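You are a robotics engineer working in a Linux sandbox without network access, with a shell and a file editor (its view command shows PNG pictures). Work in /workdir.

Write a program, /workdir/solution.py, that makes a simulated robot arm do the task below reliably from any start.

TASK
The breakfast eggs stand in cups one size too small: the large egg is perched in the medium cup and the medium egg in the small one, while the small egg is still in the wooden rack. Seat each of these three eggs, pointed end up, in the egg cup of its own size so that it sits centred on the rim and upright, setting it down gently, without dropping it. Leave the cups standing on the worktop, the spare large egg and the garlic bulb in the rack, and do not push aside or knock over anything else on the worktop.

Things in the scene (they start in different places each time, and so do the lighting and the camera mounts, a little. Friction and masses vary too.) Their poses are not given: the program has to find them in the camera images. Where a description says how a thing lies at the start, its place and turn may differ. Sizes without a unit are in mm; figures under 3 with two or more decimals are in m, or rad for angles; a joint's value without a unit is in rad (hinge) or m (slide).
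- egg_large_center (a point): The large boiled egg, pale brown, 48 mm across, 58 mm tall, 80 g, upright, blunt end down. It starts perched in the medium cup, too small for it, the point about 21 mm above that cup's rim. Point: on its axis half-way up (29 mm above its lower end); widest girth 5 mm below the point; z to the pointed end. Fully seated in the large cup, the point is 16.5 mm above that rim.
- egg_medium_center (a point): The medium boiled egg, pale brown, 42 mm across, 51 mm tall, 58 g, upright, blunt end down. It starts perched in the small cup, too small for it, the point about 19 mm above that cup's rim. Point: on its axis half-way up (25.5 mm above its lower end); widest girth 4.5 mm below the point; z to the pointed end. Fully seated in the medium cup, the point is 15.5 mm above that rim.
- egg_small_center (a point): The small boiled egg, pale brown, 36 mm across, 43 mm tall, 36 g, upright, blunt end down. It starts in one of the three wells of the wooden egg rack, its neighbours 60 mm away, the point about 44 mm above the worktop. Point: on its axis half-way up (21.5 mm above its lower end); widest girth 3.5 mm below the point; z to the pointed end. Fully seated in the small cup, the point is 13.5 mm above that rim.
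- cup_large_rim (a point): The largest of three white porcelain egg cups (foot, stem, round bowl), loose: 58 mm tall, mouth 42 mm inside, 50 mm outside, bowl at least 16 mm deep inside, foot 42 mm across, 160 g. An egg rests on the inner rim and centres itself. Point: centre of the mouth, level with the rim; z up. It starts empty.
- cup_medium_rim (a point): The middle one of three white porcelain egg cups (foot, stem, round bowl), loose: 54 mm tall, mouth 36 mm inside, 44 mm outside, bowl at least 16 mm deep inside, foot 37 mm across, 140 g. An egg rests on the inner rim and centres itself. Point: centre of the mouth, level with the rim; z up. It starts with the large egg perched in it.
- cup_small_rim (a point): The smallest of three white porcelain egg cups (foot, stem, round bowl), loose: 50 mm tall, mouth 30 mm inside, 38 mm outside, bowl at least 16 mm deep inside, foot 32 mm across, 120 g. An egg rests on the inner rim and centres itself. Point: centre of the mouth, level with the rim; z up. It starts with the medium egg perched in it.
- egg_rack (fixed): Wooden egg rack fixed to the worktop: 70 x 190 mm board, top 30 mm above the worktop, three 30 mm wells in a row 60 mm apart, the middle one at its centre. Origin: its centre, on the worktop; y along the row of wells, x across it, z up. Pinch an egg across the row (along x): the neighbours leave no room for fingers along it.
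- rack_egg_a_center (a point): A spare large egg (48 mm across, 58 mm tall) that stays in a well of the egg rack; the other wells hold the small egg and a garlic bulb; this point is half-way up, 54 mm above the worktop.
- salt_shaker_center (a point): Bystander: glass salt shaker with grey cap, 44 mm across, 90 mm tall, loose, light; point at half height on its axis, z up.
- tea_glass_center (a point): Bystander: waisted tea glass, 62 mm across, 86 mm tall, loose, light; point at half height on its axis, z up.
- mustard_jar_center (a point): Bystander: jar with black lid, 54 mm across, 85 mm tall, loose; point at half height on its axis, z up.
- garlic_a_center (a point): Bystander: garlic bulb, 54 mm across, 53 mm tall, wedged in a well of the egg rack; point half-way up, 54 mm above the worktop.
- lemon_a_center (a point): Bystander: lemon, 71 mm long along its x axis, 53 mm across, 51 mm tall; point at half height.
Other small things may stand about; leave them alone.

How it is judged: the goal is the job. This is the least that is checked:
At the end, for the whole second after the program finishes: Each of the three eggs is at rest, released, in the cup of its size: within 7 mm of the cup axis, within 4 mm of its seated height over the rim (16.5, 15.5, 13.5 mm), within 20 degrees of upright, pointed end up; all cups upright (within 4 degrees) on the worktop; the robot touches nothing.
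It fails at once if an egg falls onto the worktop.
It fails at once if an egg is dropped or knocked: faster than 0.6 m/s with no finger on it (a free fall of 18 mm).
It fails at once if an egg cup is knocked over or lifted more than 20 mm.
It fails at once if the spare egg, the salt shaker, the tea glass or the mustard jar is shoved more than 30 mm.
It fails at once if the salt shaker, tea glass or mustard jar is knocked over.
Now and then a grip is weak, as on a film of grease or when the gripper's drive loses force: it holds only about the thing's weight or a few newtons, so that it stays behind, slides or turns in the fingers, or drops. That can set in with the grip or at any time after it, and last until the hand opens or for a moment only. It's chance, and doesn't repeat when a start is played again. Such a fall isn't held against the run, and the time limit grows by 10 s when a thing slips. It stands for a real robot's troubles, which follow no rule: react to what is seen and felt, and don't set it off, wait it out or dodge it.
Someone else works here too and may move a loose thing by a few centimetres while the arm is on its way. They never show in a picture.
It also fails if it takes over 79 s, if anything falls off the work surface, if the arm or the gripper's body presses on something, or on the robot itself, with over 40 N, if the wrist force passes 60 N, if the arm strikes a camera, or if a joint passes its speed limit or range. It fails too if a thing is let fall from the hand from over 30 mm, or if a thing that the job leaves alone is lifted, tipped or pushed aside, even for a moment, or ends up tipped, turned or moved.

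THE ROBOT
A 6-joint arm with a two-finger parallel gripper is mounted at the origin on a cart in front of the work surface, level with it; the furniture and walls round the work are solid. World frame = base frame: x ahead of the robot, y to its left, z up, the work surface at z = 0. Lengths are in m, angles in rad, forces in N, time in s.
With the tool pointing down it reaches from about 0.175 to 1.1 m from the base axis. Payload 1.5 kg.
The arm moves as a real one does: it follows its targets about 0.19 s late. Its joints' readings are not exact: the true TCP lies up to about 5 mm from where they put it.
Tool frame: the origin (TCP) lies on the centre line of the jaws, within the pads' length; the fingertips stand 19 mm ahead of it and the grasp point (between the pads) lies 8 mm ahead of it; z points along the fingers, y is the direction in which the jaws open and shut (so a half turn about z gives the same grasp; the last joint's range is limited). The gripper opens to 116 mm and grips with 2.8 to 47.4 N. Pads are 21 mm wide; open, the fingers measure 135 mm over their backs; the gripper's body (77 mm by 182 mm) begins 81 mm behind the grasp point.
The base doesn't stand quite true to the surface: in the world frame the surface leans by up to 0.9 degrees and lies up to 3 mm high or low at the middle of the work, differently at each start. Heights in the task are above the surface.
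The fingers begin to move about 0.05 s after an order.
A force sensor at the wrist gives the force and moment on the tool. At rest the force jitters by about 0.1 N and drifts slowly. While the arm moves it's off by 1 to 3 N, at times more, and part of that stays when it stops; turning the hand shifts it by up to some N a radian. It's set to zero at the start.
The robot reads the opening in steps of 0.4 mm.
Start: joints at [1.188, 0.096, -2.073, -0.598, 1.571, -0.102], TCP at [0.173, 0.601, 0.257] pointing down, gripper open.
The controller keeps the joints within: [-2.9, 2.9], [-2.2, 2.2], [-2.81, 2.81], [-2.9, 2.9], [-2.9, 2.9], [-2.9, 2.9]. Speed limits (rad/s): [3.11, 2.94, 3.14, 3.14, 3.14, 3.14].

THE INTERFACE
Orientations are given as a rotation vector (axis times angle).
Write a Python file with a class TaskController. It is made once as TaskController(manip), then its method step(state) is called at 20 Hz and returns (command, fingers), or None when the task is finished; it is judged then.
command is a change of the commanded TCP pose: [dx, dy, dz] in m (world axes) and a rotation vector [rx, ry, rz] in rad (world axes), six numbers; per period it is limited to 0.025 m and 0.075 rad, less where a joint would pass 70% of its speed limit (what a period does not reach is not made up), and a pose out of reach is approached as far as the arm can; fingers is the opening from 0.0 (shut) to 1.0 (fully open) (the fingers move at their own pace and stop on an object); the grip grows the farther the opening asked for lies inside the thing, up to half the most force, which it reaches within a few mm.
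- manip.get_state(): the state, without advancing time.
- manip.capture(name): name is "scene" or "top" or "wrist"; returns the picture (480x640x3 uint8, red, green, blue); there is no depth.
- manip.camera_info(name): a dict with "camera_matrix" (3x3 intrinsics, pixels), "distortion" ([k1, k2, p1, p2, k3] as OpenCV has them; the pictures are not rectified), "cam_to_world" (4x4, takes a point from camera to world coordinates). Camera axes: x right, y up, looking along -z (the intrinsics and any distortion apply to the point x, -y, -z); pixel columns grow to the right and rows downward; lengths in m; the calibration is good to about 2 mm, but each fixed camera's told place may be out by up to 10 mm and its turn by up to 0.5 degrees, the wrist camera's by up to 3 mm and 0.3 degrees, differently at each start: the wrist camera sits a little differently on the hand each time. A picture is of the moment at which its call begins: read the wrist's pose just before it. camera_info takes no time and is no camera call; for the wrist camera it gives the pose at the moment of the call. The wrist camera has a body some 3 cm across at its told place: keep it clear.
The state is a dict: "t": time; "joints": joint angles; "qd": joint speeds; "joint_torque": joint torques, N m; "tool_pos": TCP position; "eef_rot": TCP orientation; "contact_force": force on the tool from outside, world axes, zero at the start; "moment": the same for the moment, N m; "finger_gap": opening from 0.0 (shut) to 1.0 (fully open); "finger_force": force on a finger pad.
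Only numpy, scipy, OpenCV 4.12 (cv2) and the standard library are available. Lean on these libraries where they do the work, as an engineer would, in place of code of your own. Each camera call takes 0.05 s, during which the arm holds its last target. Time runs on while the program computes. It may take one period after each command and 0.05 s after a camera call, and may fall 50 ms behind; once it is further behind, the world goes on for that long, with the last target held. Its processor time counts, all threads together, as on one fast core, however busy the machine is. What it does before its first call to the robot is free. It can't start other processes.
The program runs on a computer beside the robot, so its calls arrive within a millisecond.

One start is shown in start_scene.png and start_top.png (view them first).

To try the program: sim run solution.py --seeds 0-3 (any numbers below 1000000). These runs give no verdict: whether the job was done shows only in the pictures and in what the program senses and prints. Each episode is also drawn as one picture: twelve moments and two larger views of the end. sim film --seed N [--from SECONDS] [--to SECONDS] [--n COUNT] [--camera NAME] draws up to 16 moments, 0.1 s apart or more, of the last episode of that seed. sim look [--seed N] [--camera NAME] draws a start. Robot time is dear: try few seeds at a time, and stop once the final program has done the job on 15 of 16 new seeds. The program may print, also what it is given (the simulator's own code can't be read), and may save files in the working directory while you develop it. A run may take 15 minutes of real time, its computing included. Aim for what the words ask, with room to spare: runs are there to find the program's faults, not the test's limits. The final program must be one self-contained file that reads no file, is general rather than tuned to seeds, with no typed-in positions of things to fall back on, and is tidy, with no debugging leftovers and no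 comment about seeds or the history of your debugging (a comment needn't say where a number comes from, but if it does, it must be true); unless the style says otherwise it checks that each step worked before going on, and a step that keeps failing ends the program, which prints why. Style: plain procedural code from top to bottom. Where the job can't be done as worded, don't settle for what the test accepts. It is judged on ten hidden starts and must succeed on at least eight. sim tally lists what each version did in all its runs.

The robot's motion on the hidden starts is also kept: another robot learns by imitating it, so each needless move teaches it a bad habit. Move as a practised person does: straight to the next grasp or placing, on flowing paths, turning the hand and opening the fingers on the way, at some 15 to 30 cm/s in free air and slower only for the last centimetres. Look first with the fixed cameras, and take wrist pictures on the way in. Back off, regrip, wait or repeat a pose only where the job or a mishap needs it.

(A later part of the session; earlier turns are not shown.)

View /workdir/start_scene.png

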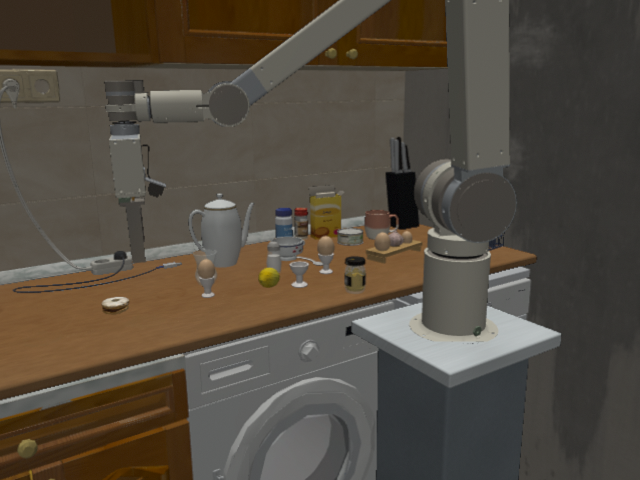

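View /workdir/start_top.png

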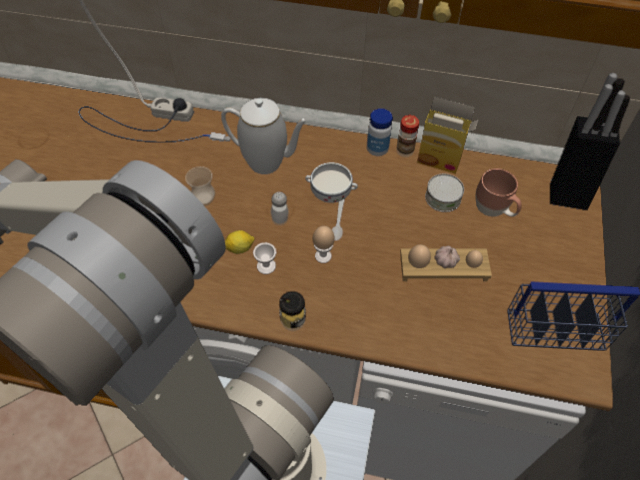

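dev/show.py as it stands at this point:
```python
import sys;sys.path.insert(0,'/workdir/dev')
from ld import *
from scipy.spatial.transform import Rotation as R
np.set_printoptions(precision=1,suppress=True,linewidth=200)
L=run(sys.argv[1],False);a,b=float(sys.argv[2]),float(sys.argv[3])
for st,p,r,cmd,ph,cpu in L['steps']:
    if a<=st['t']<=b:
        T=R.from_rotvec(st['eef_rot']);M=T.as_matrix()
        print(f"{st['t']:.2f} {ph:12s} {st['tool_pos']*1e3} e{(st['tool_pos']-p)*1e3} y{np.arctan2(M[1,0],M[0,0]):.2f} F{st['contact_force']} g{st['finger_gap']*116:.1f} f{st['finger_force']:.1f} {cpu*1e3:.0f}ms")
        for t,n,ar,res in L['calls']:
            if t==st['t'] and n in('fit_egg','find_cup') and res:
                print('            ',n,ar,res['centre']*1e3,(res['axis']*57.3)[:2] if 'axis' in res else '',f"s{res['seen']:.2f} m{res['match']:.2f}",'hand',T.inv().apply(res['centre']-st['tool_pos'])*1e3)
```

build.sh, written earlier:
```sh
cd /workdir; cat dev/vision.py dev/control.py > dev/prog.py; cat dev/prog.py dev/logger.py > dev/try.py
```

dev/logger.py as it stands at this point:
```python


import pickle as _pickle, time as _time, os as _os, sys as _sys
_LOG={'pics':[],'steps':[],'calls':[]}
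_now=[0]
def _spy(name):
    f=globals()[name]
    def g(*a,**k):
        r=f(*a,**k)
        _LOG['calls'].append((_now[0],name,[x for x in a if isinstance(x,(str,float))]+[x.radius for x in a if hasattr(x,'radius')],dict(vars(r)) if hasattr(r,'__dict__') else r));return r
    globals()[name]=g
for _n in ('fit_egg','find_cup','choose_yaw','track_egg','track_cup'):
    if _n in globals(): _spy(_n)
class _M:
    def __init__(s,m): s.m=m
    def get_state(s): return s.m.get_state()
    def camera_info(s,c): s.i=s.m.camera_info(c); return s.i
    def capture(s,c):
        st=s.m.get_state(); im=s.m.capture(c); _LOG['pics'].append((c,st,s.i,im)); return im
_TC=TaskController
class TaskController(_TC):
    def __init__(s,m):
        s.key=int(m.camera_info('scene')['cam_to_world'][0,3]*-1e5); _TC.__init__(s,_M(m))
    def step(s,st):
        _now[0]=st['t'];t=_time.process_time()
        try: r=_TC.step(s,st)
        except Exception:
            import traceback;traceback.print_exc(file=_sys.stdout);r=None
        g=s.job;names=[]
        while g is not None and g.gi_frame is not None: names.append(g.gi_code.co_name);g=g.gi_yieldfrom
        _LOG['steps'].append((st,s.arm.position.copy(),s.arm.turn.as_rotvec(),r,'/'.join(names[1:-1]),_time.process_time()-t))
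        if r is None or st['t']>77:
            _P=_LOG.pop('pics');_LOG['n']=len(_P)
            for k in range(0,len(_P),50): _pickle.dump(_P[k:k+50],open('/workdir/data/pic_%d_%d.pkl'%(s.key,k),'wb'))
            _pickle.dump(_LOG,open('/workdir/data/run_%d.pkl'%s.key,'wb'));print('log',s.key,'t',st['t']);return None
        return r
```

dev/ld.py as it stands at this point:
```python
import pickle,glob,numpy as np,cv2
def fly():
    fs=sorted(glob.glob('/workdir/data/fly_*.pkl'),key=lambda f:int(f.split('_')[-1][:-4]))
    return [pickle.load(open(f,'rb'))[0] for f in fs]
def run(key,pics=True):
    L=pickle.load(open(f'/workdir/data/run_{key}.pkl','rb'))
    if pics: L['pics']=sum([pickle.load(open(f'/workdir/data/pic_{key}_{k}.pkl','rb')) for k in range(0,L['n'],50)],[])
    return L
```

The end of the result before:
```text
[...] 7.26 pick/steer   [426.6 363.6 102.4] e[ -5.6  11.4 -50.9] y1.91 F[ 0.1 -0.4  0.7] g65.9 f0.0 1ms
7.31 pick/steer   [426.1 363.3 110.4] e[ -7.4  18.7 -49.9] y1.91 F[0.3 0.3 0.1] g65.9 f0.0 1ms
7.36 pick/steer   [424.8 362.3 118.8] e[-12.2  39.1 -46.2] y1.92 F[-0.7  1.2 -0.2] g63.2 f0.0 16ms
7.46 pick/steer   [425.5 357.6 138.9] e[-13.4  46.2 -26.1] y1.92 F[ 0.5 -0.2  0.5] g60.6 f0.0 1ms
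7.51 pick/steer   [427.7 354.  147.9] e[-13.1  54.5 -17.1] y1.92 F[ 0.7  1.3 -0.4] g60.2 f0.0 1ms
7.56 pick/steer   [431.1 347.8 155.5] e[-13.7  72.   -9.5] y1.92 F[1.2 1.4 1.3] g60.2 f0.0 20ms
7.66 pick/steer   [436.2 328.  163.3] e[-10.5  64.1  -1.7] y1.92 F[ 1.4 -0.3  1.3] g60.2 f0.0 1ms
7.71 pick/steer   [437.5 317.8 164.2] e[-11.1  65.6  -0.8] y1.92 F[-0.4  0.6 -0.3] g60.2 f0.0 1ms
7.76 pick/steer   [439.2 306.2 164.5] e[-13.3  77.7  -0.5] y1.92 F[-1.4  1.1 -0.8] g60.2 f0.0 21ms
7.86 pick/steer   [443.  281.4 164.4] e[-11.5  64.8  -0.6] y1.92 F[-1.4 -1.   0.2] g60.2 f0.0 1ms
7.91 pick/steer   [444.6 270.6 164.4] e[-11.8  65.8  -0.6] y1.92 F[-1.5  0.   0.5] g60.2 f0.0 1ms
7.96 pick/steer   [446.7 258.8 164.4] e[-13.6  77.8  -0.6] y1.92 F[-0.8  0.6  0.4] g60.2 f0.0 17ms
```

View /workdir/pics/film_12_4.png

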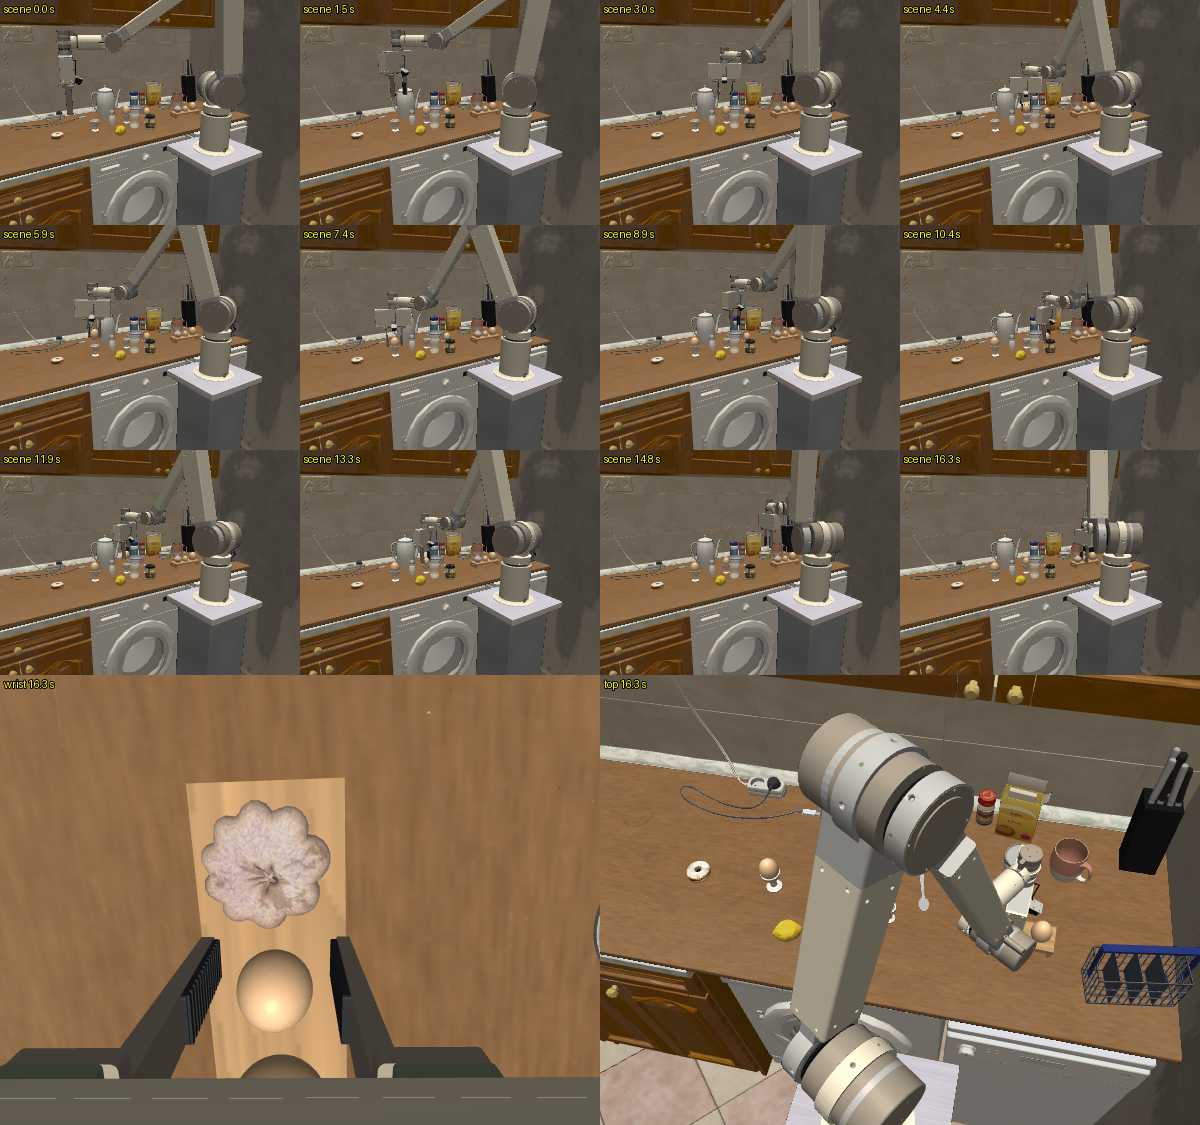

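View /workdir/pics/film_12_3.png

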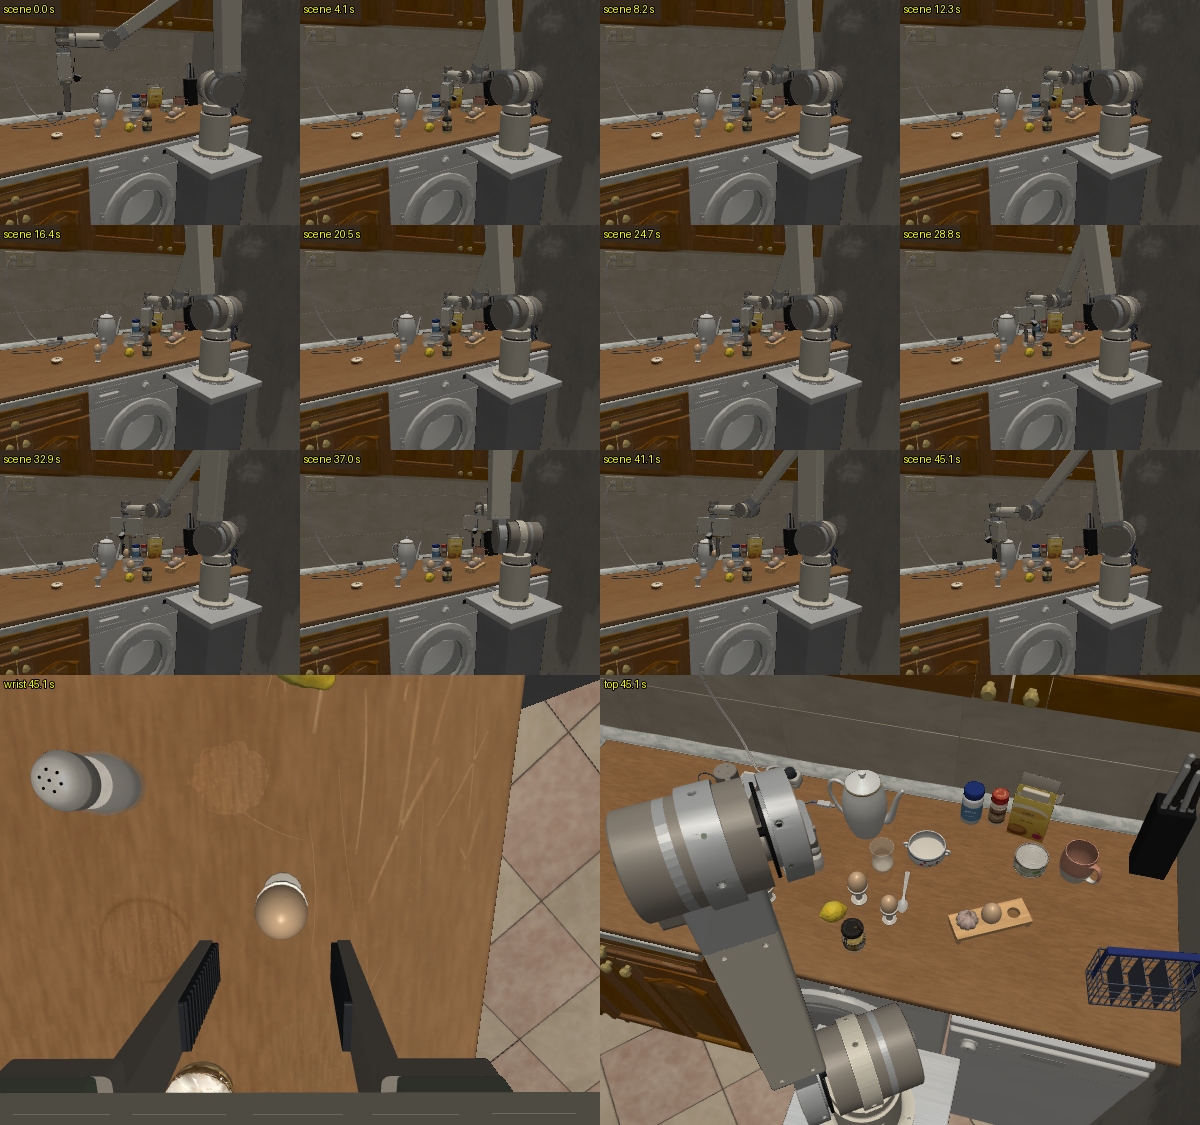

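```bash
cd /workdir; python3 dev/show.py 79760 3.5 7 | cut -c1-150 | awk 'NR<32 || NR%6==0'; python3 dev/show.py 79760 25.5 27 | cut -c1-150 | awk 'NR%3==0'; echo;  python3 dev/show.py 80270 13.3 16.2 | cut -c1-150;  python3 dev/show.py 79760 36.3 38.4 | cut -c1-150
```

```bash
cd /workdir; sim film --seed 4 --from 14.8 --to 16.3 --n 12 --camera wrist
```

```text
3.54 pick/steer   [450.9  81.4 120.5] e[ 1.5  4.9 28.2] y0.77 F[-0.7  0.8 -0.4] g65.9 f0.0 1ms
3.59 pick/steer   [451.2  81.3 114.9] e[ 1.7  4.7 27.8] y0.80 F[-0.2  0.   0.4] g65.9 f0.0 30ms
             fit_egg [0.024] [449.5  76.6  69.2] [-0.  0.] s1.00 m0.95 hand [-4.7  1.9 45.7]
             find_cup [np.float64(0.05778895835231054), 0.07, 0.0005] [489.9 164.9  57.8]  s1.00 m0.64 hand [ 86.8 -30.7  57.4]
3.69 pick/steer   [451.2  81.1 105. ] e[ 1.7  4.5 19.7] y0.84 F[ 0.6  0.1 -0. ] g65.9 f0.0 1ms
3.74 pick/steer   [451.   81.1 101.1] e[ 1.4  4.4 17.4] y0.85 F[ 0.2 -0.   0.5] g65.9 f0.0 1ms
3.79 pick/steer   [450.8  81.   97.7] e[ 1.3  4.3 15.1] y0.85 F[0.6 0.4 0. ] g65.9 f0.0 1ms
3.84 pick/steer   [450.4  80.8  94.3] e[ 0.9  4.2 12.4] y0.86 F[ 0.3 -0.2  0. ] g65.9 f0.0 1ms
3.89 pick/steer   [449.8  80.8  91.1] e[0.2 4.2 9.5] y0.86 F[-0.   0.1 -0.2] g65.9 f0.0 1ms
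3.94 pick/steer   [449.2  80.7  88.4] e[-0.4  4.   7. ] y0.86 F[-0.1  0.3  0.1] g65.9 f0.0 1ms
3.99 pick/steer   [448.7  80.6  86.4] e[-0.8  3.9  5.1] y0.86 F[ 0.3 -0.4 -0.2] g65.9 f0.0 1ms
4.04 pick/steer   [448.5  80.5  85. ] e[-1.1  3.8  3.8] y0.86 F[ 0.4 -0.4 -0.1] g65.9 f0.0 1ms
4.09 pick/steer   [448.3  80.4  84.1] e[-1.2  3.8  2.9] y0.86 F[ 0.  -0.   0.1] g65.9 f0.0 1ms
4.14 pick/steer   [448.3  80.4  83.6] e[-1.2  3.8  2.4] y0.86 F[ 0.2 -0.3 -0.1] g65.9 f0.0 1ms
4.19 pick/steer   [448.4  80.4  83.3] e[-1.2  3.7  2.2] y0.86 F[ 0.1  0.  -0.2] g65.9 f0.0 1ms
4.24 pick/steer   [448.4  80.4  83.2] e[-1.2  3.7  2. ] y0.86 F[ 0.2 -0.1 -0.1] g65.9 f0.0 1ms
4.29 pick/steer   [448.4  80.4  83.1] e[-1.2  3.7  1.9] y0.86 F[ 0.4 -0.2  0.1] g65.9 f0.0 1ms
4.34 pick/steer   [448.3  80.3  83. ] e[-1.2  3.7  1.8] y0.86 F[-0.  -0.3 -0. ] g65.9 f0.0 0ms
4.39 pick/steer   [448.3  80.3  82.9] e[-1.3  3.7  1.7] y0.86 F[ 0.  -0.3  0.2] g65.9 f0.0 1ms
4.44 pick/steer   [448.2  80.4  82.7] e[-1.3  3.7  1.6] y0.86 F[-0.  -0.2  0. ] g65.9 f0.0 1ms
4.49 pick/steer   [448.2  80.3  82.7] e[-1.4  3.7  1.5] y0.86 F[ 0.  -0.1  0.2] g65.9 f0.0 1ms
4.54 pick/steer   [448.1  80.3  82.6] e[-1.4  3.7  1.4] y0.86 F[-0.2  0.   0. ] g65.9 f0.0 1ms
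4.59 pick/steer   [448.1  80.3  82.5] e[-1.4  3.7 -1.5] y0.86 F[ 0.1 -0.2  0.2] g65.9 f0.0 1ms
4.64 pick/steer   [448.1  80.3  82.5] e[-1.5  3.6  1.2] y0.86 F[-0.2 -0.2  0.1] g65.9 f0.0 24ms
             fit_egg [0.024] [449.6  76.8  69. ] [-0.  0.] s0.89 m0.96 hand [-1.7  3.4 13.4]
4.74 pick/steer   [448.1  80.3  82.5] e[-1.5  3.5  1.3] y0.86 F[ 0.  -0.2  0.1] g65.9 f0.0 1ms
4.79 pick/steer   [448.1  80.4  82.5] e[-1.5  3.5  1.4] y0.86 F[-0.1 -0.1  0.1] g65.9 f0.0 1ms
4.84 pick/steer   [448.1  80.3  82.5] e[-1.5  3.5  1.4] y0.86 F[-0.  -0.1  0. ] g65.9 f0.0 1ms
4.89 pick/steer   [448.1  80.3  82.5] e[-1.5  3.5  1.4] y0.86 F[ 0.2 -0.1 -0. ] g65.9 f0.0 1ms
4.94 pick/steer   [448.1  80.3  82.4] e[-1.5  3.5  1.4] y0.86 F[ 0.1 -0.2 -0. ] g65.9 f0.0 1ms
4.99 pick/steer   [448.   80.3  82.4] e[-1.5  3.5  1.4] y0.86 F[-0.2 -0.1  0.1] g65.9 f0.0 1ms
5.24 pick/steer   [448.1  80.3  82.5] e[-1.5  3.5  1.4] y0.86 F[ 0.  -0.1  0. ] g65.9 f0.0 1ms
5.54 pick/steer   [448.1  80.3  82.5] e[-1.5  3.5  1.4] y0.86 F[ 0.  -0.3  0. ] g65.9 f0.0 1ms
5.79 pick/steer   [448.1  80.3  82.5] e[-1.5  3.5  1.4] y0.86 F[-0.2 -0.1  0.1] g65.9 f0.0 1ms
6.09 pick/steer   [448.1  80.3  82.5] e[-1.5  3.5  1.5] y0.86 F[-0.1 -0.2  0.1] g65.9 f0.0 1ms
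6.39 pick/steer   [448.1  80.4  82.5] e[-1.5  3.6  1.5] y0.86 F[-0.1 -0.2  0. ] g65.9 f0.0 1ms
6.69 pick/steer   [448.1  80.3  82.5] e[-1.5  3.5 -1.3] y0.86 F[-0.1 -0.1 -0.1] g65.9 f0.0 1ms
6.99 pick/steer   [448.1  80.3  82.4] e[-1.5  3.5  1.4] y0.86 F[ 0.  -0.3 -0. ] g65.9 f0.0 1ms
25.64 pick/steer   [448.8  80.4  83. ] e[-0.8  3.5  1.5] y0.86 F[ 0.2  0.  -0.2] g65.9 f0.0 23ms
25.79 pick/steer   [448.2  80.3  82.5] e[-1.5  3.5  1.2] y0.86 F[0.1 0.  0.1] g65.9 f0.0 1ms
25.94 pick/steer   [448.1  80.3  82.4] e[-1.5  3.5  1.2] y0.86 F[ 0.2 -0.1 -0.3] g65.9 f0.0 1ms
26.09 pick/steer   [448.1  80.3  82.5] e[-1.5  3.5  1.3] y0.86 F[ 0.1  0.1 -0.3] g65.9 f0.0 1ms
26.24 pick/steer   [448.1  80.3  82.5] e[-1.5  3.5  1.3] y0.86 F[ 0.  -0.1 -0.2] g65.9 f0.0 1ms
26.39 pick/steer   [448.1  80.3  82.4] e[-1.5  3.5  1.3] y0.86 F[ 0.1 -0.  -0.2] g65.9 f0.0 1ms
26.54 pick         [448.6  80.4  82.8] e[-1.   3.5  1.6] y0.86 F[ 0.2  0.1 -0.2] g63.2 f0.0 1ms
26.69 place/steer  [448.8  80.3  83. ] e[-0.8  3.5 -1. ] y0.86 F[ 0.6 -0.6  0. ] g47.2 f23.8 1ms
26.84 place/steer  [448.8  80.4  83. ] e[ -0.8   3.5 -27.8] y0.86 F[ 0.6 -0.4 -0.1] g47.2 f23.7 1ms

13.31 pick/steer   [484.8 219.9 140.3] e[  2.6  45.4 -26.4] y1.55 F[-0.4  2.7 -0.5] g54.1 f0.0 1ms
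13.36 pick/steer   [485.9 215.1 149. ] e[  8.6  64.  -17.6] y1.53 F[ 0.5  1.6 -0.8] g54.1 f0.0 14ms
13.46 pick/steer   [486.3 198.4 162.2] e[11.5 59.1 -4.4] y1.48 F[ 0.8 -0.6  1.7] g54.1 f0.0 1ms
13.51 pick/steer   [484.6 189.2 164.8] e[12.2 61.6 -1.8] y1.46 F[0.8 1.4 0.9] g54.1 f0.0 1ms
13.56 pick/steer   [482.2 178.2 165.9] e[14.7 74.1 -0.7] y1.44 F[0.3 0.9 0.6] g54.1 f0.0 14ms
13.66 pick/steer   [476.5 153.8 166.1] e[11.5 61.5 -0.5] y1.41 F[ 0.1 -1.2  0.5] g54.1 f0.0 1ms
13.71 pick/steer   [474.  143.1 166. ] e[11.4 62.5 -0.6] y1.41 F[-0.6  0.1 -0.3] g54.1 f0.0 1ms
13.76 pick/steer   [471.8 131.4 166.1] e[14.1 74.3 -0.6] y1.40 F[-0.2 -0.3 -0.6] g54.1 f0.0 11ms
13.86 pick/steer   [466.9 106.8 166.2] e[11.7 61.4 -0.4] y1.40 F[ 0.1 -1.3 -1.4] g54.1 f0.0 1ms
13.91 pick/steer   [464.6  96.  166.2] e[11.8 62.4 -0.4] y1.40 F[-0.2  1.   0.7] g54.1 f0.0 1ms
13.96 pick/steer   [462.4  84.3 166.3] e[14.5 74.2 -0.3] y1.40 F[0.1 1.1 0.8] g54.1 f0.0 14ms
14.06 pick/steer   [457.4  59.7 166.3] e[12.  61.3 -0.3] y1.39 F[ 0.  -0.9  0.7] g54.1 f0.0 1ms
14.11 pick/steer   [455.1  48.9 166.3] e[12.2 62.3 -0.3] y1.39 F[1.7 0.1 0.4] g54.1 f0.0 1ms
14.16 pick/steer   [452.9  37.2 166.3] e[14.8 74.1 -0.3] y1.40 F[1.4 0.3 1.6] g54.1 f0.0 17ms
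14.26 pick/steer   [447.9  12.6 166.4] e[12.4 61.2 -0.2] y1.39 F[-0.4 -0.   0.3] g54.1 f0.0 1ms
14.31 pick/steer   [445.7   1.9 166.4] e[12.6 62.2 -0.2] y1.39 F[ 1.3  1.4 -1.1] g54.1 f0.0 1ms
14.36 pick/steer   [443.4  -9.8 166.4] e[15.2 74.  -0.2] y1.40 F[ 0.6 -0.  -0.1] g54.1 f0.0 14ms
14.46 pick/steer   [438.5 -34.5 166.4] e[12.8 61.1 -0.2] y1.39 F[-0.4 -0.3 -0.2] g54.1 f0.0 1ms
14.51 pick/steer   [436.2 -45.2 166.4] e[12.9 62.1 -0.2] y1.39 F[-0.2  0.1 -0.6] g54.1 f0.0 1ms
14.56 pick/steer   [433.9 -56.9 166.4] e[15.5 74.  -0.2] y1.40 F[-0.6  1.2 -0.8] g54.1 f0.0 13ms
14.66 pick/steer   [429.  -81.5 166.4] e[13.1 61.  -0.2] y1.39 F[0.1 0.8 1.2] g54.1 f0.0 2ms
14.71 pick/steer   [426.7 -92.3 166.4] e[13.3 62.1 -0.2] y1.39 F[1.1 1.4 0.2] g54.1 f0.0 1ms
14.76 pick/steer   [ 424.1 -103.8  166.4] e[15.5 74.  -0.2] y1.39 F[-0.1  0.6  0.7] g54.1 f0.0 14ms
14.86 pick/steer   [ 417.5 -127.6  166.2] e[11.4 61.9 -0.4] y1.39 F[ 0.1 -0.2 -0.3] g54.1 f0.0 1ms
14.91 pick/steer   [ 414.1 -137.7  165.6] e[10.2 62.5 -1.1] y1.39 F[-1.   0.6  0.6] g54.1 f0.0 1ms
14.96 pick/steer   [ 410.6 -148.6  164.6] e[12.1 71.9 -1.5] y1.39 F[-1.6 -0.7  0.3] g54.1 f0.0 23ms
             fit_egg [0.018] [ 389.8 -253.3   38.6] [-0.  0.] s0.56 m1.00 hand [-106.9   -1.8  125.8]
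15.06 pick/steer   [ 404.9 -172.2  163.8] e[ 8.9 57.7  0.5] y1.39 F[-0.6 -1.5  0.6] g54.1 f0.0 1ms
15.11 pick/steer   [ 402.7 -182.4  163.7] e[ 8.9 55.9  6. ] y1.39 F[-1.3  1.   0.8] g54.1 f0.0 1ms
15.16 pick/steer   [ 400.1 -192.8  163.3] e[ 9.4 56.2 25.6] y1.39 F[-0.   0.8  0.3] g54.1 f0.0 23ms
             fit_egg [0.018] [ 389.6 -253.2   39.2] [-0. -0.] s1.00 m1.00 hand [-61.8   1.1 123.8]
15.26 pick/steer   [ 395.4 -213.9  160.9] e[ 5.4 37.8 33.1] y1.39 F[-1.8  0.1  0. ] g54.1 f0.0 1ms
15.31 pick/steer   [ 393.7 -222.3  158.3] e[ 3.9 30.  40.5] y1.39 F[-0.9 -0.2  2.1] g54.1 f0.0 1ms
15.36 pick/steer   [ 392.7 -230.3  153.3] e[ 3.3 22.9 55.5] y1.39 F[-0.8  0.9  2.1] g54.1 f0.0 22ms
             fit_egg [0.018] [ 389.3 -253.4   38. ] [-0.  0.] s1.00 m1.00 hand [-23.5   0.9 115.2]
15.46 pick/steer   [ 391.2 -242.2  136.9] e[ 1.8 11.1 46.8] y1.39 F[-0.5 -0.7  0. ] g54.1 f0.0 1ms
15.51 pick/steer   [ 390.9 -245.7  128.7] e[ 1.6  7.6 45.2] y1.39 F[-1.1  0.3  0.5] g54.1 f0.0 2ms
15.56 pick/steer   [ 391.7 -248.7  120.3] e[ 2.6  4.1 48.5] y1.39 F[-0.3 -0.4  0.9] g54.1 f0.0 23ms
             fit_egg [0.018] [ 389.1 -252.8   37.3] [-0.  0.] s1.00 m1.00 hand [-4.5 -2.  83. ]
15.66 pick/steer   [ 390.9 -250.5  101.2] e[ 1.8  2.3 33.4] y1.39 F[ 0.8  0.3 -0.3] g54.1 f0.0 1ms
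15.71 pick/steer   [ 390.  -250.2   93. ] e[ 0.9  2.6 28.9] y1.39 F[0.3 0.3 0.3] g54.1 f0.0 1ms
15.76 pick/steer   [ 389.8 -250.3   86.3] e[ 1.   2.  28.3] y1.39 F[0.2 1.1 0.9] g54.1 f0.0 23ms
             fit_egg [0.018] [ 388.8 -252.2   37.3] [-0.  0.] s1.00 m1.00 hand [-2.2 -0.6 48.9]
15.86 pick/steer   [ 389.5 -250.1   74.4] e[ 0.7  2.1 18.6] y1.39 F[0.2 0.  0.3] g54.1 f0.0 1ms
15.91 pick/steer   [ 389.2 -249.9   69.9] e[ 0.4  2.3 16. ] y1.39 F[ 0.4  0.8 -0.1] g54.1 f0.0 1ms
15.96 pick/steer   [ 389.4 -250.    66.3] e[ 0.5  2.2 14.1] y1.39 F[1.1 0.1 0.4] g54.1 f0.0 1ms
16.01 pick/steer   [ 389.4 -250.3   63.1] e[ 0.6  1.9 12.2] y1.39 F[ 0.2 -0.5  0.1] g54.1 f0.0 1ms
16.06 pick/steer   [ 389.2 -250.7   60.1] e[0.4 1.5 9.9] y1.39 F[0.2 0.4 0.1] g54.1 f0.0 2ms
16.11 pick/steer   [ 388.9 -251.1   57.5] e[0.  1.1 7.7] y1.39 F[-0.6  0.  -0.1] g54.1 f0.0 2ms
16.16 pick/steer   [ 388.5 -251.4   55.3] e[-0.3  0.8  5.8] y1.39 F[-0.4  0.  -0.4] g54.1 f0.0 1ms
36.39 pick/steer   [474.7 -40.4 164.1] e[-17.5  58.8  -1.4] y-1.05 F[-0.1 -1.9 -2.1] g54.1 f0.0 1ms
36.44 pick/steer   [477.2 -51.1 164. ] e[-17.8  59.8  -1.4] y-1.05 F[-0.8 -1.5 -0. ] g54.1 f0.0 1ms
36.49 pick/steer   [479.8 -62.5 163.9] e[-20.7  71.7  -1.5] y-1.05 F[-1.3 -2.3  0.9] g54.1 f0.0 35ms
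36.59 pick/steer   [485.6 -86.7 163.9] e[-17.7  59.2  -1.5] y-1.05 F[-1.6 -1.7  0. ] g54.1 f0.0 2ms
36.64 pick/steer   [488.2 -97.4 163.9] e[-17.9  60.2  -1.5] y-1.05 F[-1.5  0.4  0.2] g54.1 f0.0 1ms
36.69 pick/steer   [ 490.9 -108.8  163.9] e[-22.   69.5  -1.5] y-1.05 F[-1.8  0.9 -0.1] g54.1 f0.0 24ms
             fit_egg [0.018] [ 524.7 -214.4   38.4] [-0.  0.] s1.00 m1.00 hand [108.2  23.3 125.6]
36.79 pick/steer   [ 497.  -133.2  164.1] e[-19.   54.8   1.4] y-1.05 F[-0.4 -1.6 -0.3] g54.1 f0.0 1ms
36.84 pick/steer   [ 499.7 -143.8  164.2] e[-19.1  52.8   6.8] y-1.05 F[-1.9 -0.8  0.4] g54.1 f0.0 1ms
36.89 pick/steer   [ 502.6 -154.6  164. ] e[-19.9  53.7  26.6] y-1.05 F[-0.1 -0.3  0.9] g54.1 f0.0 22ms
             fit_egg [0.018] [ 524.5 -214.5   38.4] [-0.  0.] s1.00 m1.00 hand [ 62.7  10.8 125.7]
36.99 pick/steer   [ 508.6 -175.9  161.3] e[-14.9  35.6  33.8] y-1.05 F[ 0.3 -1.9  0.4] g54.1 f0.0 1ms
37.04 pick/steer   [ 511.3 -184.4  158.4] e[-12.6  28.3  40.9] y-1.05 F[-0.7 -1.3  0.6] g54.1 f0.0 1ms
37.09 pick/steer   [ 514.8 -192.7  153.5] e[-9.3 21.6 56. ] y-1.05 F[ 0.5 -1.9  1.2] g54.1 f0.0 18ms
             fit_egg [0.018] [ 524.1 -214.5   38.1] [-0. -0.] s1.00 m1.00 hand [ 23.6   2.6 115.4]
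37.19 pick/steer   [ 518.3 -204.4  135.7] e[-5.8 10.  45.9] y-1.05 F[ 1.  -1.3 -1. ] g54.1 f0.0 1ms
37.24 pick/steer   [ 518.5 -207.4  126.2] e[-5.6  7.  42.9] y-1.05 F[ 0.   1.  -0.9] g54.1 f0.0 1ms
37.29 pick/steer   [ 519.2 -209.8  116.8] e[-4.8  4.9 44.8] y-1.05 F[ 0.1 -0.2  0.9] g54.1 f0.0 23ms
             fit_egg [0.018] [ 524.  -214.7   38.3] [-0. -0.] s1.00 m1.00 hand [ 6.9 -2.  78.5]
37.39 pick/steer   [ 520.1 -212.4   98.2] e[-3.9  2.3 30.2] y-1.05 F[ 1.1 -0.9  0.3] g54.1 f0.0 2ms
37.44 pick/steer   [ 520.3 -213.    90.9] e[-3.8  1.7 26.3] y-1.05 F[-0.1 -1.4  0.4] g54.1 f0.0 1ms
37.49 pick/steer   [ 520.8 -213.6   84.6] e[-3.2  1.2 26.1] y-1.05 F[ 0.4 -1.1  0.7] g54.1 f0.0 17ms
             fit_egg [0.018] [ 523.9 -214.8   38.3] [-0. -0.] s1.00 m1.00 hand [ 2.8 -2.3 46.3]
37.59 pick/steer   [ 521.2 -214.1   73.4] e[-2.7  0.7 17.1] y-1.05 F[-0.1 -1.  -0.2] g54.1 f0.0 1ms
37.64 pick/steer   [ 521.3 -214.2   69.3] e[-2.6  0.6 14.8] y-1.05 F[ 0.3 -1.   0.3] g54.1 f0.0 1ms
37.69 pick/steer   [ 521.6 -214.3   65.8] e[-2.4  0.4 12.9] y-1.05 F[-0.1 -0.9  0.2] g54.1 f0.0 1ms
37.74 pick/steer   [ 521.8 -214.5   62.7] e[-2.2  0.3 11. ] y-1.05 F[ 0.5 -0.9  0.2] g54.1 f0.0 1ms
37.79 pick/steer   [ 521.7 -214.5   59.7] e[-2.2  0.3  8.6] y-1.05 F[ 0.2 -0.7  0.5] g54.1 f0.0 1ms
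37.84 pick/steer   [ 521.7 -214.4   57.2] e[-2.3  0.3  6.5] y-1.05 F[-0.3 -0.9  0.3] g54.1 f0.0 1ms
37.89 pick/steer   [ 521.6 -214.4   55.1] e[-2.3  0.3  4.6] y-1.05 F[ 0.  -0.6 -0. ] g54.1 f0.0 1ms
37.94 pick/steer   [ 521.6 -214.4   53.5] e[-2.4  0.3  3.1] y-1.05 F[-0.  -0.6 -0.3] g54.1 f0.0 2ms
37.99 pick         [ 521.7 -214.4   52.4] e[-2.3  0.4  2. ] y-1.05 F[ 0.  -0.5  0. ] g54.1 f0.0 1ms
38.04 pick         [ 522.1 -214.6   52. ] e[-1.9  0.2  1.6] y-1.05 F[-0.1 -0.7  0.2] g54.1 f0.0 1ms
38.09 pick         [ 522.6 -214.9   51.9] e[-1.3 -0.1  1.5] y-1.05 F[-0.1 -0.9  0. ] g51.0 f0.0 1ms
38.14 pick         [ 523.1 -215.2   51.9] e[-0.8 -0.4  1.5] y-1.05 F[-0.3 -0.7 -0.3] g46.1 f0.0 1ms
38.19 pick         [ 523.4 -215.3   52. ] e[-0.5 -0.6  1.6] y-1.05 F[-0.2 -0.9 -0.1] g39.6 f0.0 0ms
38.24 place/steer  [ 523.8 -215.3   52.1] e[-0.2 -0.5 -1.1] y-1.05 F[0.2 0.2 0.9] g35.0 f23.8 1ms
38.29 place/steer  [ 523.8 -215.3   52.1] e[ -0.1  -0.6 -17.9] y-1.05 F[-0.1  0.1  1.1] g35.0 f23.7 26ms
             fit_egg [0.02, 0.1, 0.018] [ 523.9 -215.2   38.8] [-0.2 -0.9] s0.69 m1.00 hand [-0.1 -0.  13.2]
38.39 place/steer  [ 523.9 -215.3   52.1] e[ -0.1  -0.6 -27.9] y-1.05 F[0.  0.2 0.7] g35.0 f23.7 1ms
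```

```text
picture: /workdir/pics/part_0_4.png
```

View /workdir/pics/part_0_4.png

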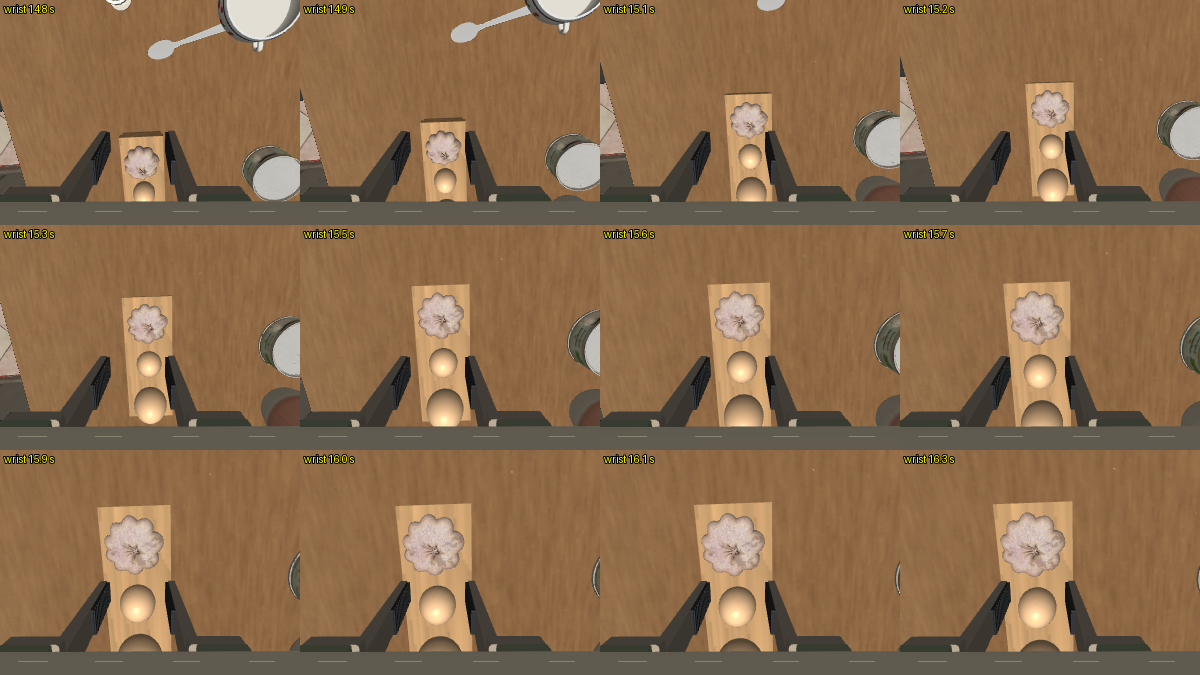

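```bash
cd /workdir; python3 - <<'E'
s=open('dev/logger.py').read()
s=s.replace("_LOG['pics'].append((c,st,s.i,im)); return im","_pickle.dump((c,st,s.i,im),open('%s/p%04d.pkl'%(_dir[0],_n_[0]),'wb'));_n_[0]+=1; return im")
s=s.replace("_now=[0]","_now=[0];_dir=[''];_n_=[0]")
s=s.replace("_TC.__init__(s,_M(m))","""_TC.__init__(s,_M(m))
        _dir[0]='/workdir/data/r%d'%s.key;_os.makedirs(_dir[0],exist_ok=True);_n_[0]=0;print('log',s.key)
        for f in _os.listdir(_dir[0]): _os.remove(_dir[0]+'/'+f)
        s.f=open(_dir[0]+'/log.pkl','wb',buffering=0)""")
a=s.index("        if r is None or")
s=s[:a]+"""        s.f.write(_pickle.dumps((_LOG['steps'],_LOG['calls'])));_LOG['steps']=[];_LOG['calls']=[]
        return r
"""
open('dev/logger.py','w').write(s)
s=open('dev/ld.py').read()
s+='''
import os
_old=run
def run(key,pics=True):
    d=f'/workdir/data/r{key}'
    if not os.path.isdir(d): return _old(key,pics)
    L={'steps':[],'calls':[]};f=open(d+'/log.pkl','rb')
    while True:
        try: a,b=pickle.load(f)
        except EOFError: break
        L['steps']+=a;L['calls']+=b
    if pics: L['pics']=[pickle.load(open(p,'rb')) for p in sorted(glob.glob(d+'/p*.pkl'))]
    return L
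'''
open('dev/ld.py','w').write(s)
E
sh dev/build.sh; sim run dev/try.py --seeds 4; python3 dev/show.py $(ls -t data | head -1 | cut -c2-) 15 17 | cut -c1-150
```

```text
seed 4: stopped at 16.26 s: the force at the wrist passed 60 N (16.26 s, 0.17 s of it while the program computed)
  peaks (forces smoothed over 0.04 s; joint_speed as a share of its limit): {'wrist_N': 64.77, 'joint_speed': 0.46}
  printed:
    log 78062
seed 4 drawn, picture: /workdir/pics/film_13_4.png
1 run
15.02 pick/steer   [ 481.  -149.8  165. ] e[ 7.8 73.7  8.9] y1.49 F[ 0.4  0.  -0.6] g54.1 f0.0 27ms
             fit_egg [0.018] [ 482.2 -239.2   43. ] [-0. -0.] s0.73 m0.94 hand [-89.1   8.4 121.8]
15.12 pick/steer   [ 475.2 -171.4  164.1] e[ 0.1 58.8 15.3] y1.49 F[-0.2 -0.1 -0.6] g54.1 f0.0 1ms
15.17 pick/steer   [ 473.5 -180.1  163.6] e[-4.2 54.8 23.8] y1.49 F[ 0.  -0.6  0. ] g54.1 f0.0 1ms
15.22 pick/steer   [ 472.5 -188.5  161.1] e[-8.7 50.9 41.4] y1.49 F[-0.1 -0.3  0. ] g54.1 f0.0 20ms
             fit_egg [0.018] [ 481.9 -240.3   40.4] [0. 0.] s1.00 m0.84 hand [-51.3  14.1 120.5]
15.32 pick/steer   [ 474.6 -204.7  151.8] e[-6.9 35.1 42. ] y1.49 F[ 1.3 -0.8 -0.2] g54.1 f0.0 1ms
15.37 pick/steer   [ 475.8 -210.4  145.4] e[-5.8 29.6 44.7] y1.49 F[ 1.  -1.5  0.4] g54.1 f0.0 1ms
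15.42 pick/steer   [ 477.8 -215.   137.7] e[-3.8 24.8 52.4] y1.49 F[ 0.7 -1.   1.7] g54.1 f0.0 24ms
             fit_egg [0.018] [ 481.6 -239.8   40.9] [0. 0.] s1.00 m0.84 hand [-24.7   6.2  96.8]
15.52 pick/steer   [ 479.9 -220.2  118. ] e[-1.7 19.7 38.2] y1.49 F[ 0.1 -1.1 -0.8] g54.1 f0.0 1ms
15.57 pick/steer   [ 480.1 -221.1  108.9] e[-1.6 18.8 33.9] y1.49 F[-0.4 -0.9 -0.3] g54.1 f0.0 1ms
15.62 pick/steer   [ 481.  -222.1  101. ] e[-0.4 17.4 34.2] y1.49 F[-0.2 -0.4  0. ] g54.1 f0.0 26ms
             fit_egg [0.018] [ 481.4 -239.5   40.7] [-0.  0.] s1.00 m0.91 hand [-17.6   2.2  60.2]
15.72 pick/steer   [ 482.1 -223.    86.4] e[ 0.7 16.5 22.6] y1.49 F[ 0.1 -1.  -0.4] g54.1 f0.0 1ms
15.77 pick/steer   [ 482.2 -223.1   80.8] e[ 0.9 16.4 19.6] y1.49 F[-0.2 -0.5 -0.4] g54.1 f0.0 1ms
15.82 pick/steer   [ 482.7 -223.4   76.2] e[ 1.4 15.9 19.5] y1.49 F[-0.5  0.2 -0.3] g54.1 f0.0 22ms
             fit_egg [0.018] [ 481.3 -239.3   40.4] [0. 0.] s1.00 m0.95 hand [-16.    0.   35.8]
15.92 pick/steer   [ 483.  -224.3   68.1] e[ 1.8 15.  13. ] y1.49 F[ 0.4 -0.5 -0.6] g54.1 f0.0 0ms
15.97 pick/steer   [ 482.8 -224.8   65. ] e[ 1.5 14.4 11.1] y1.49 F[-0.1  0.  -0.6] g54.1 f0.0 1ms
16.02 pick/steer   [ 482.7 -225.5   62.3] e[ 1.5 13.8  9.1] y1.49 F[-0.3 -0.9 -0.4] g54.1 f0.0 1ms
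16.07 pick/steer   [ 482.6 -226.    59.9] e[ 1.4 13.3  7. ] y1.49 F[-0.6 -0.3  0.1] g54.1 f0.0 1ms
16.12 pick/steer   [ 482.4 -226.4   57.6] e[ 1.1 12.9  5. ] y1.49 F[ 0.6 -0.2 -0.3] g54.1 f0.0 1ms
16.17 pick/steer   [ 482.2 -226.6   55.8] e[ 0.9 12.7  3.3] y1.49 F[-0.2 -0.1  0. ] g54.1 f0.0 1ms
16.22 pick/steer   [ 482.2 -226.8   54.9] e[ 0.9 12.5  2.4] y1.49 F[-26.8  16.9  46.4] g54.1 f23.0 1ms
```

```bash
cd /workdir; python3 -c "
import sys;sys.path.insert(0,'dev')
from ld import *
from scipy.spatial.transform import Rotation as R
np.set_printoptions(precision=3,suppress=True,linewidth=200)
L=run(78062)
a,b=L['steps'][-2][0],L['steps'][-1][0]
T=R.from_rotvec(b['eef_rot']).inv();F=T.apply(b['contact_force']-a['contact_force']);M=T.apply(b['moment']-a['moment']);print(F,M,b)
r=np.cross(F,M)/F.dot(F)
for s in np.arange(-.25,.25,.025): print((r+s*F/np.linalg.norm(F))*1e3)
for st,p,r,cmd,ph,cpu in L['steps']:
    if 13.2<st['t']<15.1: print(round(st['t'],2),st['joints'],cmd[0],(st['tool_pos']-p))
cv2.imwrite('m.png',cv2.resize(L['pics'][-1][3][:,:,::-1],None,fx=2,fy=2))
"; sim film --seed 4 --from 16.1 --to 16.3 --n 2 --camera top
```

View /workdir/m.png

```text
[ 14.845 -27.984 -46.268] [ 5.764  3.111 -0.039] {'t': 16.2167, 'joints': array([-0.561,  0.355, -2.377, -1.158,  1.573, -2.048]), 'qd': array([-0.002,  0.03 , -0.012, -0.085,  0.002,  0.002]), 'joint_torque': array([-9.618, -9.469, 15.383, -3.424,  0.407, -0.367]), 'tool_pos': array([ 0.482, -0.227,  0.055]), 'eef_rot': array([-2.31 , -2.124, -0.001]), 'contact_force': array([-26.787,  16.901,  46.397]), 'moment': array([3.556, 5.476, 0.043]), 'finger_force': 23.02154586010147, 'finger_gap': 0.4663161523875194}
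[-20.056  40.135 272.272]
[-13.438  27.658 251.644]
[ -6.819  15.181 231.015]
[ -0.201   2.704 210.387]
[  6.418  -9.772 189.759]
[ 13.036 -22.249 169.13 ]
[ 19.654 -34.726 148.502]
[ 26.273 -47.203 127.874]
[ 32.891 -59.679 107.245]
[ 39.51  -72.156  86.617]
[ 46.128 -84.633  65.989]
[ 52.746 -97.11   45.36 ]
[  59.365 -109.586   24.732]
[  65.983 -122.063    4.104]
[  72.602 -134.54   -16.525]
[  79.22  -147.017  -37.153]
[  85.838 -159.493  -57.781]
[  92.457 -171.97   -78.41 ]
[  99.075 -184.447  -99.038]
[ 105.694 -196.924 -119.666]
13.22 [ 0.187  0.34  -2.289 -1.055  1.571 -0.327] [0.   0.   0.02 0.   0.   0.  ] [-0.     0.003 -0.056]
13.32 [ 0.187  0.304 -2.289 -1.015  1.571 -0.327] [-0.001 -0.003  0.01   0.     0.     0.01 ] [-0.001  0.006 -0.051]
13.37 [ 0.187  0.284 -2.289 -0.997  1.571 -0.327] [-0.001 -0.005  0.009  0.     0.     0.02 ] [-0.001  0.011 -0.052]
13.42 [ 0.187  0.262 -2.289 -0.972  1.571 -0.327] [-0.004 -0.019  0.01   0.     0.     0.074] [ 0.002  0.03  -0.054]
13.52 [ 0.187  0.215 -2.287 -0.923  1.571 -0.342] [-0.002 -0.011  0.002  0.     0.     0.05 ] [ 0.002  0.04  -0.037]
13.57 [ 0.184  0.194 -2.287 -0.905  1.571 -0.363] [-0.002 -0.012  0.     0.     0.     0.055] [ 0.004  0.05  -0.028]
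13.62 [ 0.175  0.174 -2.287 -0.887  1.571 -0.401] [-0.005 -0.024  0.     0.     0.     0.074] [ 0.009  0.069 -0.02 ]
13.72 [ 0.145  0.136 -2.293 -0.865  1.571 -0.503] [-0.002 -0.012  0.     0.     0.     0.055] [ 0.013  0.063 -0.005]
13.77 [ 0.129  0.123 -2.3   -0.86   1.571 -0.555] [-0.002 -0.012  0.     0.     0.     0.055] [ 0.014  0.066 -0.002]
13.82 [ 0.11   0.112 -2.308 -0.857  1.571 -0.617] [-0.005 -0.024  0.     0.     0.     0.074] [ 0.017  0.079 -0.001]
13.92 [ 0.067  0.092 -2.329 -0.854  1.571 -0.747] [-0.002 -0.012  0.     0.     0.     0.055] [ 0.013  0.067 -0.001]
13.97 [ 0.048  0.084 -2.338 -0.854  1.571 -0.807] [-0.002 -0.012 -0.     0.     0.     0.055] [ 0.013  0.068 -0.001]
14.02 [ 0.027  0.076 -2.346 -0.854  1.571 -0.873] [-0.005 -0.024  0.     0.     0.     0.074] [ 0.016  0.081 -0.001]
14.12 [-0.018  0.061 -2.362 -0.854  1.571 -1.009] [-0.002 -0.012  0.     0.     0.     0.055] [ 0.014  0.069 -0.001]
14.17 [-0.038  0.055 -2.368 -0.854  1.571 -1.07 ] [-0.002 -0.012 -0.     0.     0.     0.054] [ 0.014  0.07  -0.001]
14.22 [-0.06   0.049 -2.375 -0.854  1.571 -1.138] [-0.005 -0.024  0.     0.     0.     0.074] [ 0.016  0.082 -0.001]
14.32 [-0.106  0.038 -2.386 -0.854  1.571 -1.274] [-0.002 -0.012  0.     0.     0.     0.04 ] [ 0.014  0.07  -0.001]
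14.37 [-0.127  0.033 -2.391 -0.854  1.571 -1.336] [-0.002 -0.012  0.     0.     0.     0.035] [ 0.015  0.072 -0.001]
14.42 [-0.149  0.029 -2.395 -0.854  1.571 -1.402] [-0.005 -0.024  0.     0.     0.     0.059] [ 0.017  0.084 -0.001]
14.52 [-0.196  0.022 -2.402 -0.854  1.571 -1.526] [-0.002 -0.012  0.     0.    -0.     0.02 ] [ 0.015  0.073 -0.001]
14.57 [-0.218  0.02  -2.405 -0.854  1.571 -1.581] [-0.002 -0.012 -0.     0.    -0.     0.01 ] [ 0.015  0.074 -0.001]
14.62 [-0.241  0.018 -2.407 -0.854  1.572 -1.639] [-0.005 -0.024  0.    -0.     0.    -0.001] [ 0.018  0.086 -0.001]
14.72 [-0.291  0.015 -2.41  -0.854  1.572 -1.739] [-0.002 -0.012 -0.     0.     0.    -0.   ] [ 0.016  0.073 -0.001]
14.77 [-0.312  0.014 -2.41  -0.854  1.572 -1.777] [-0.002 -0.012  0.     0.     0.    -0.   ] [ 0.016  0.074 -0.001]
14.82 [-0.336  0.014 -2.41  -0.854  1.572 -1.813] [-0.005 -0.023  0.     0.    -0.    -0.   ] [ 0.018  0.086 -0.001]
14.92 [-0.385  0.014 -2.41  -0.854  1.572 -1.871] [-0.002 -0.009 -0.    -0.    -0.    -0.   ] [ 0.014  0.071 -0.001]
14.97 [-0.407  0.014 -2.41  -0.854  1.572 -1.895] [-0.002 -0.008  0.    -0.     0.    -0.   ] [ 0.013  0.069 -0.001]
15.02 [-0.43   0.015 -2.41  -0.854  1.572 -1.92 ] [ 0.002 -0.016 -0.01  -0.    -0.    -0.   ] [0.008 0.074 0.009]
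picture: /workdir/pics/part_1_4.png
```

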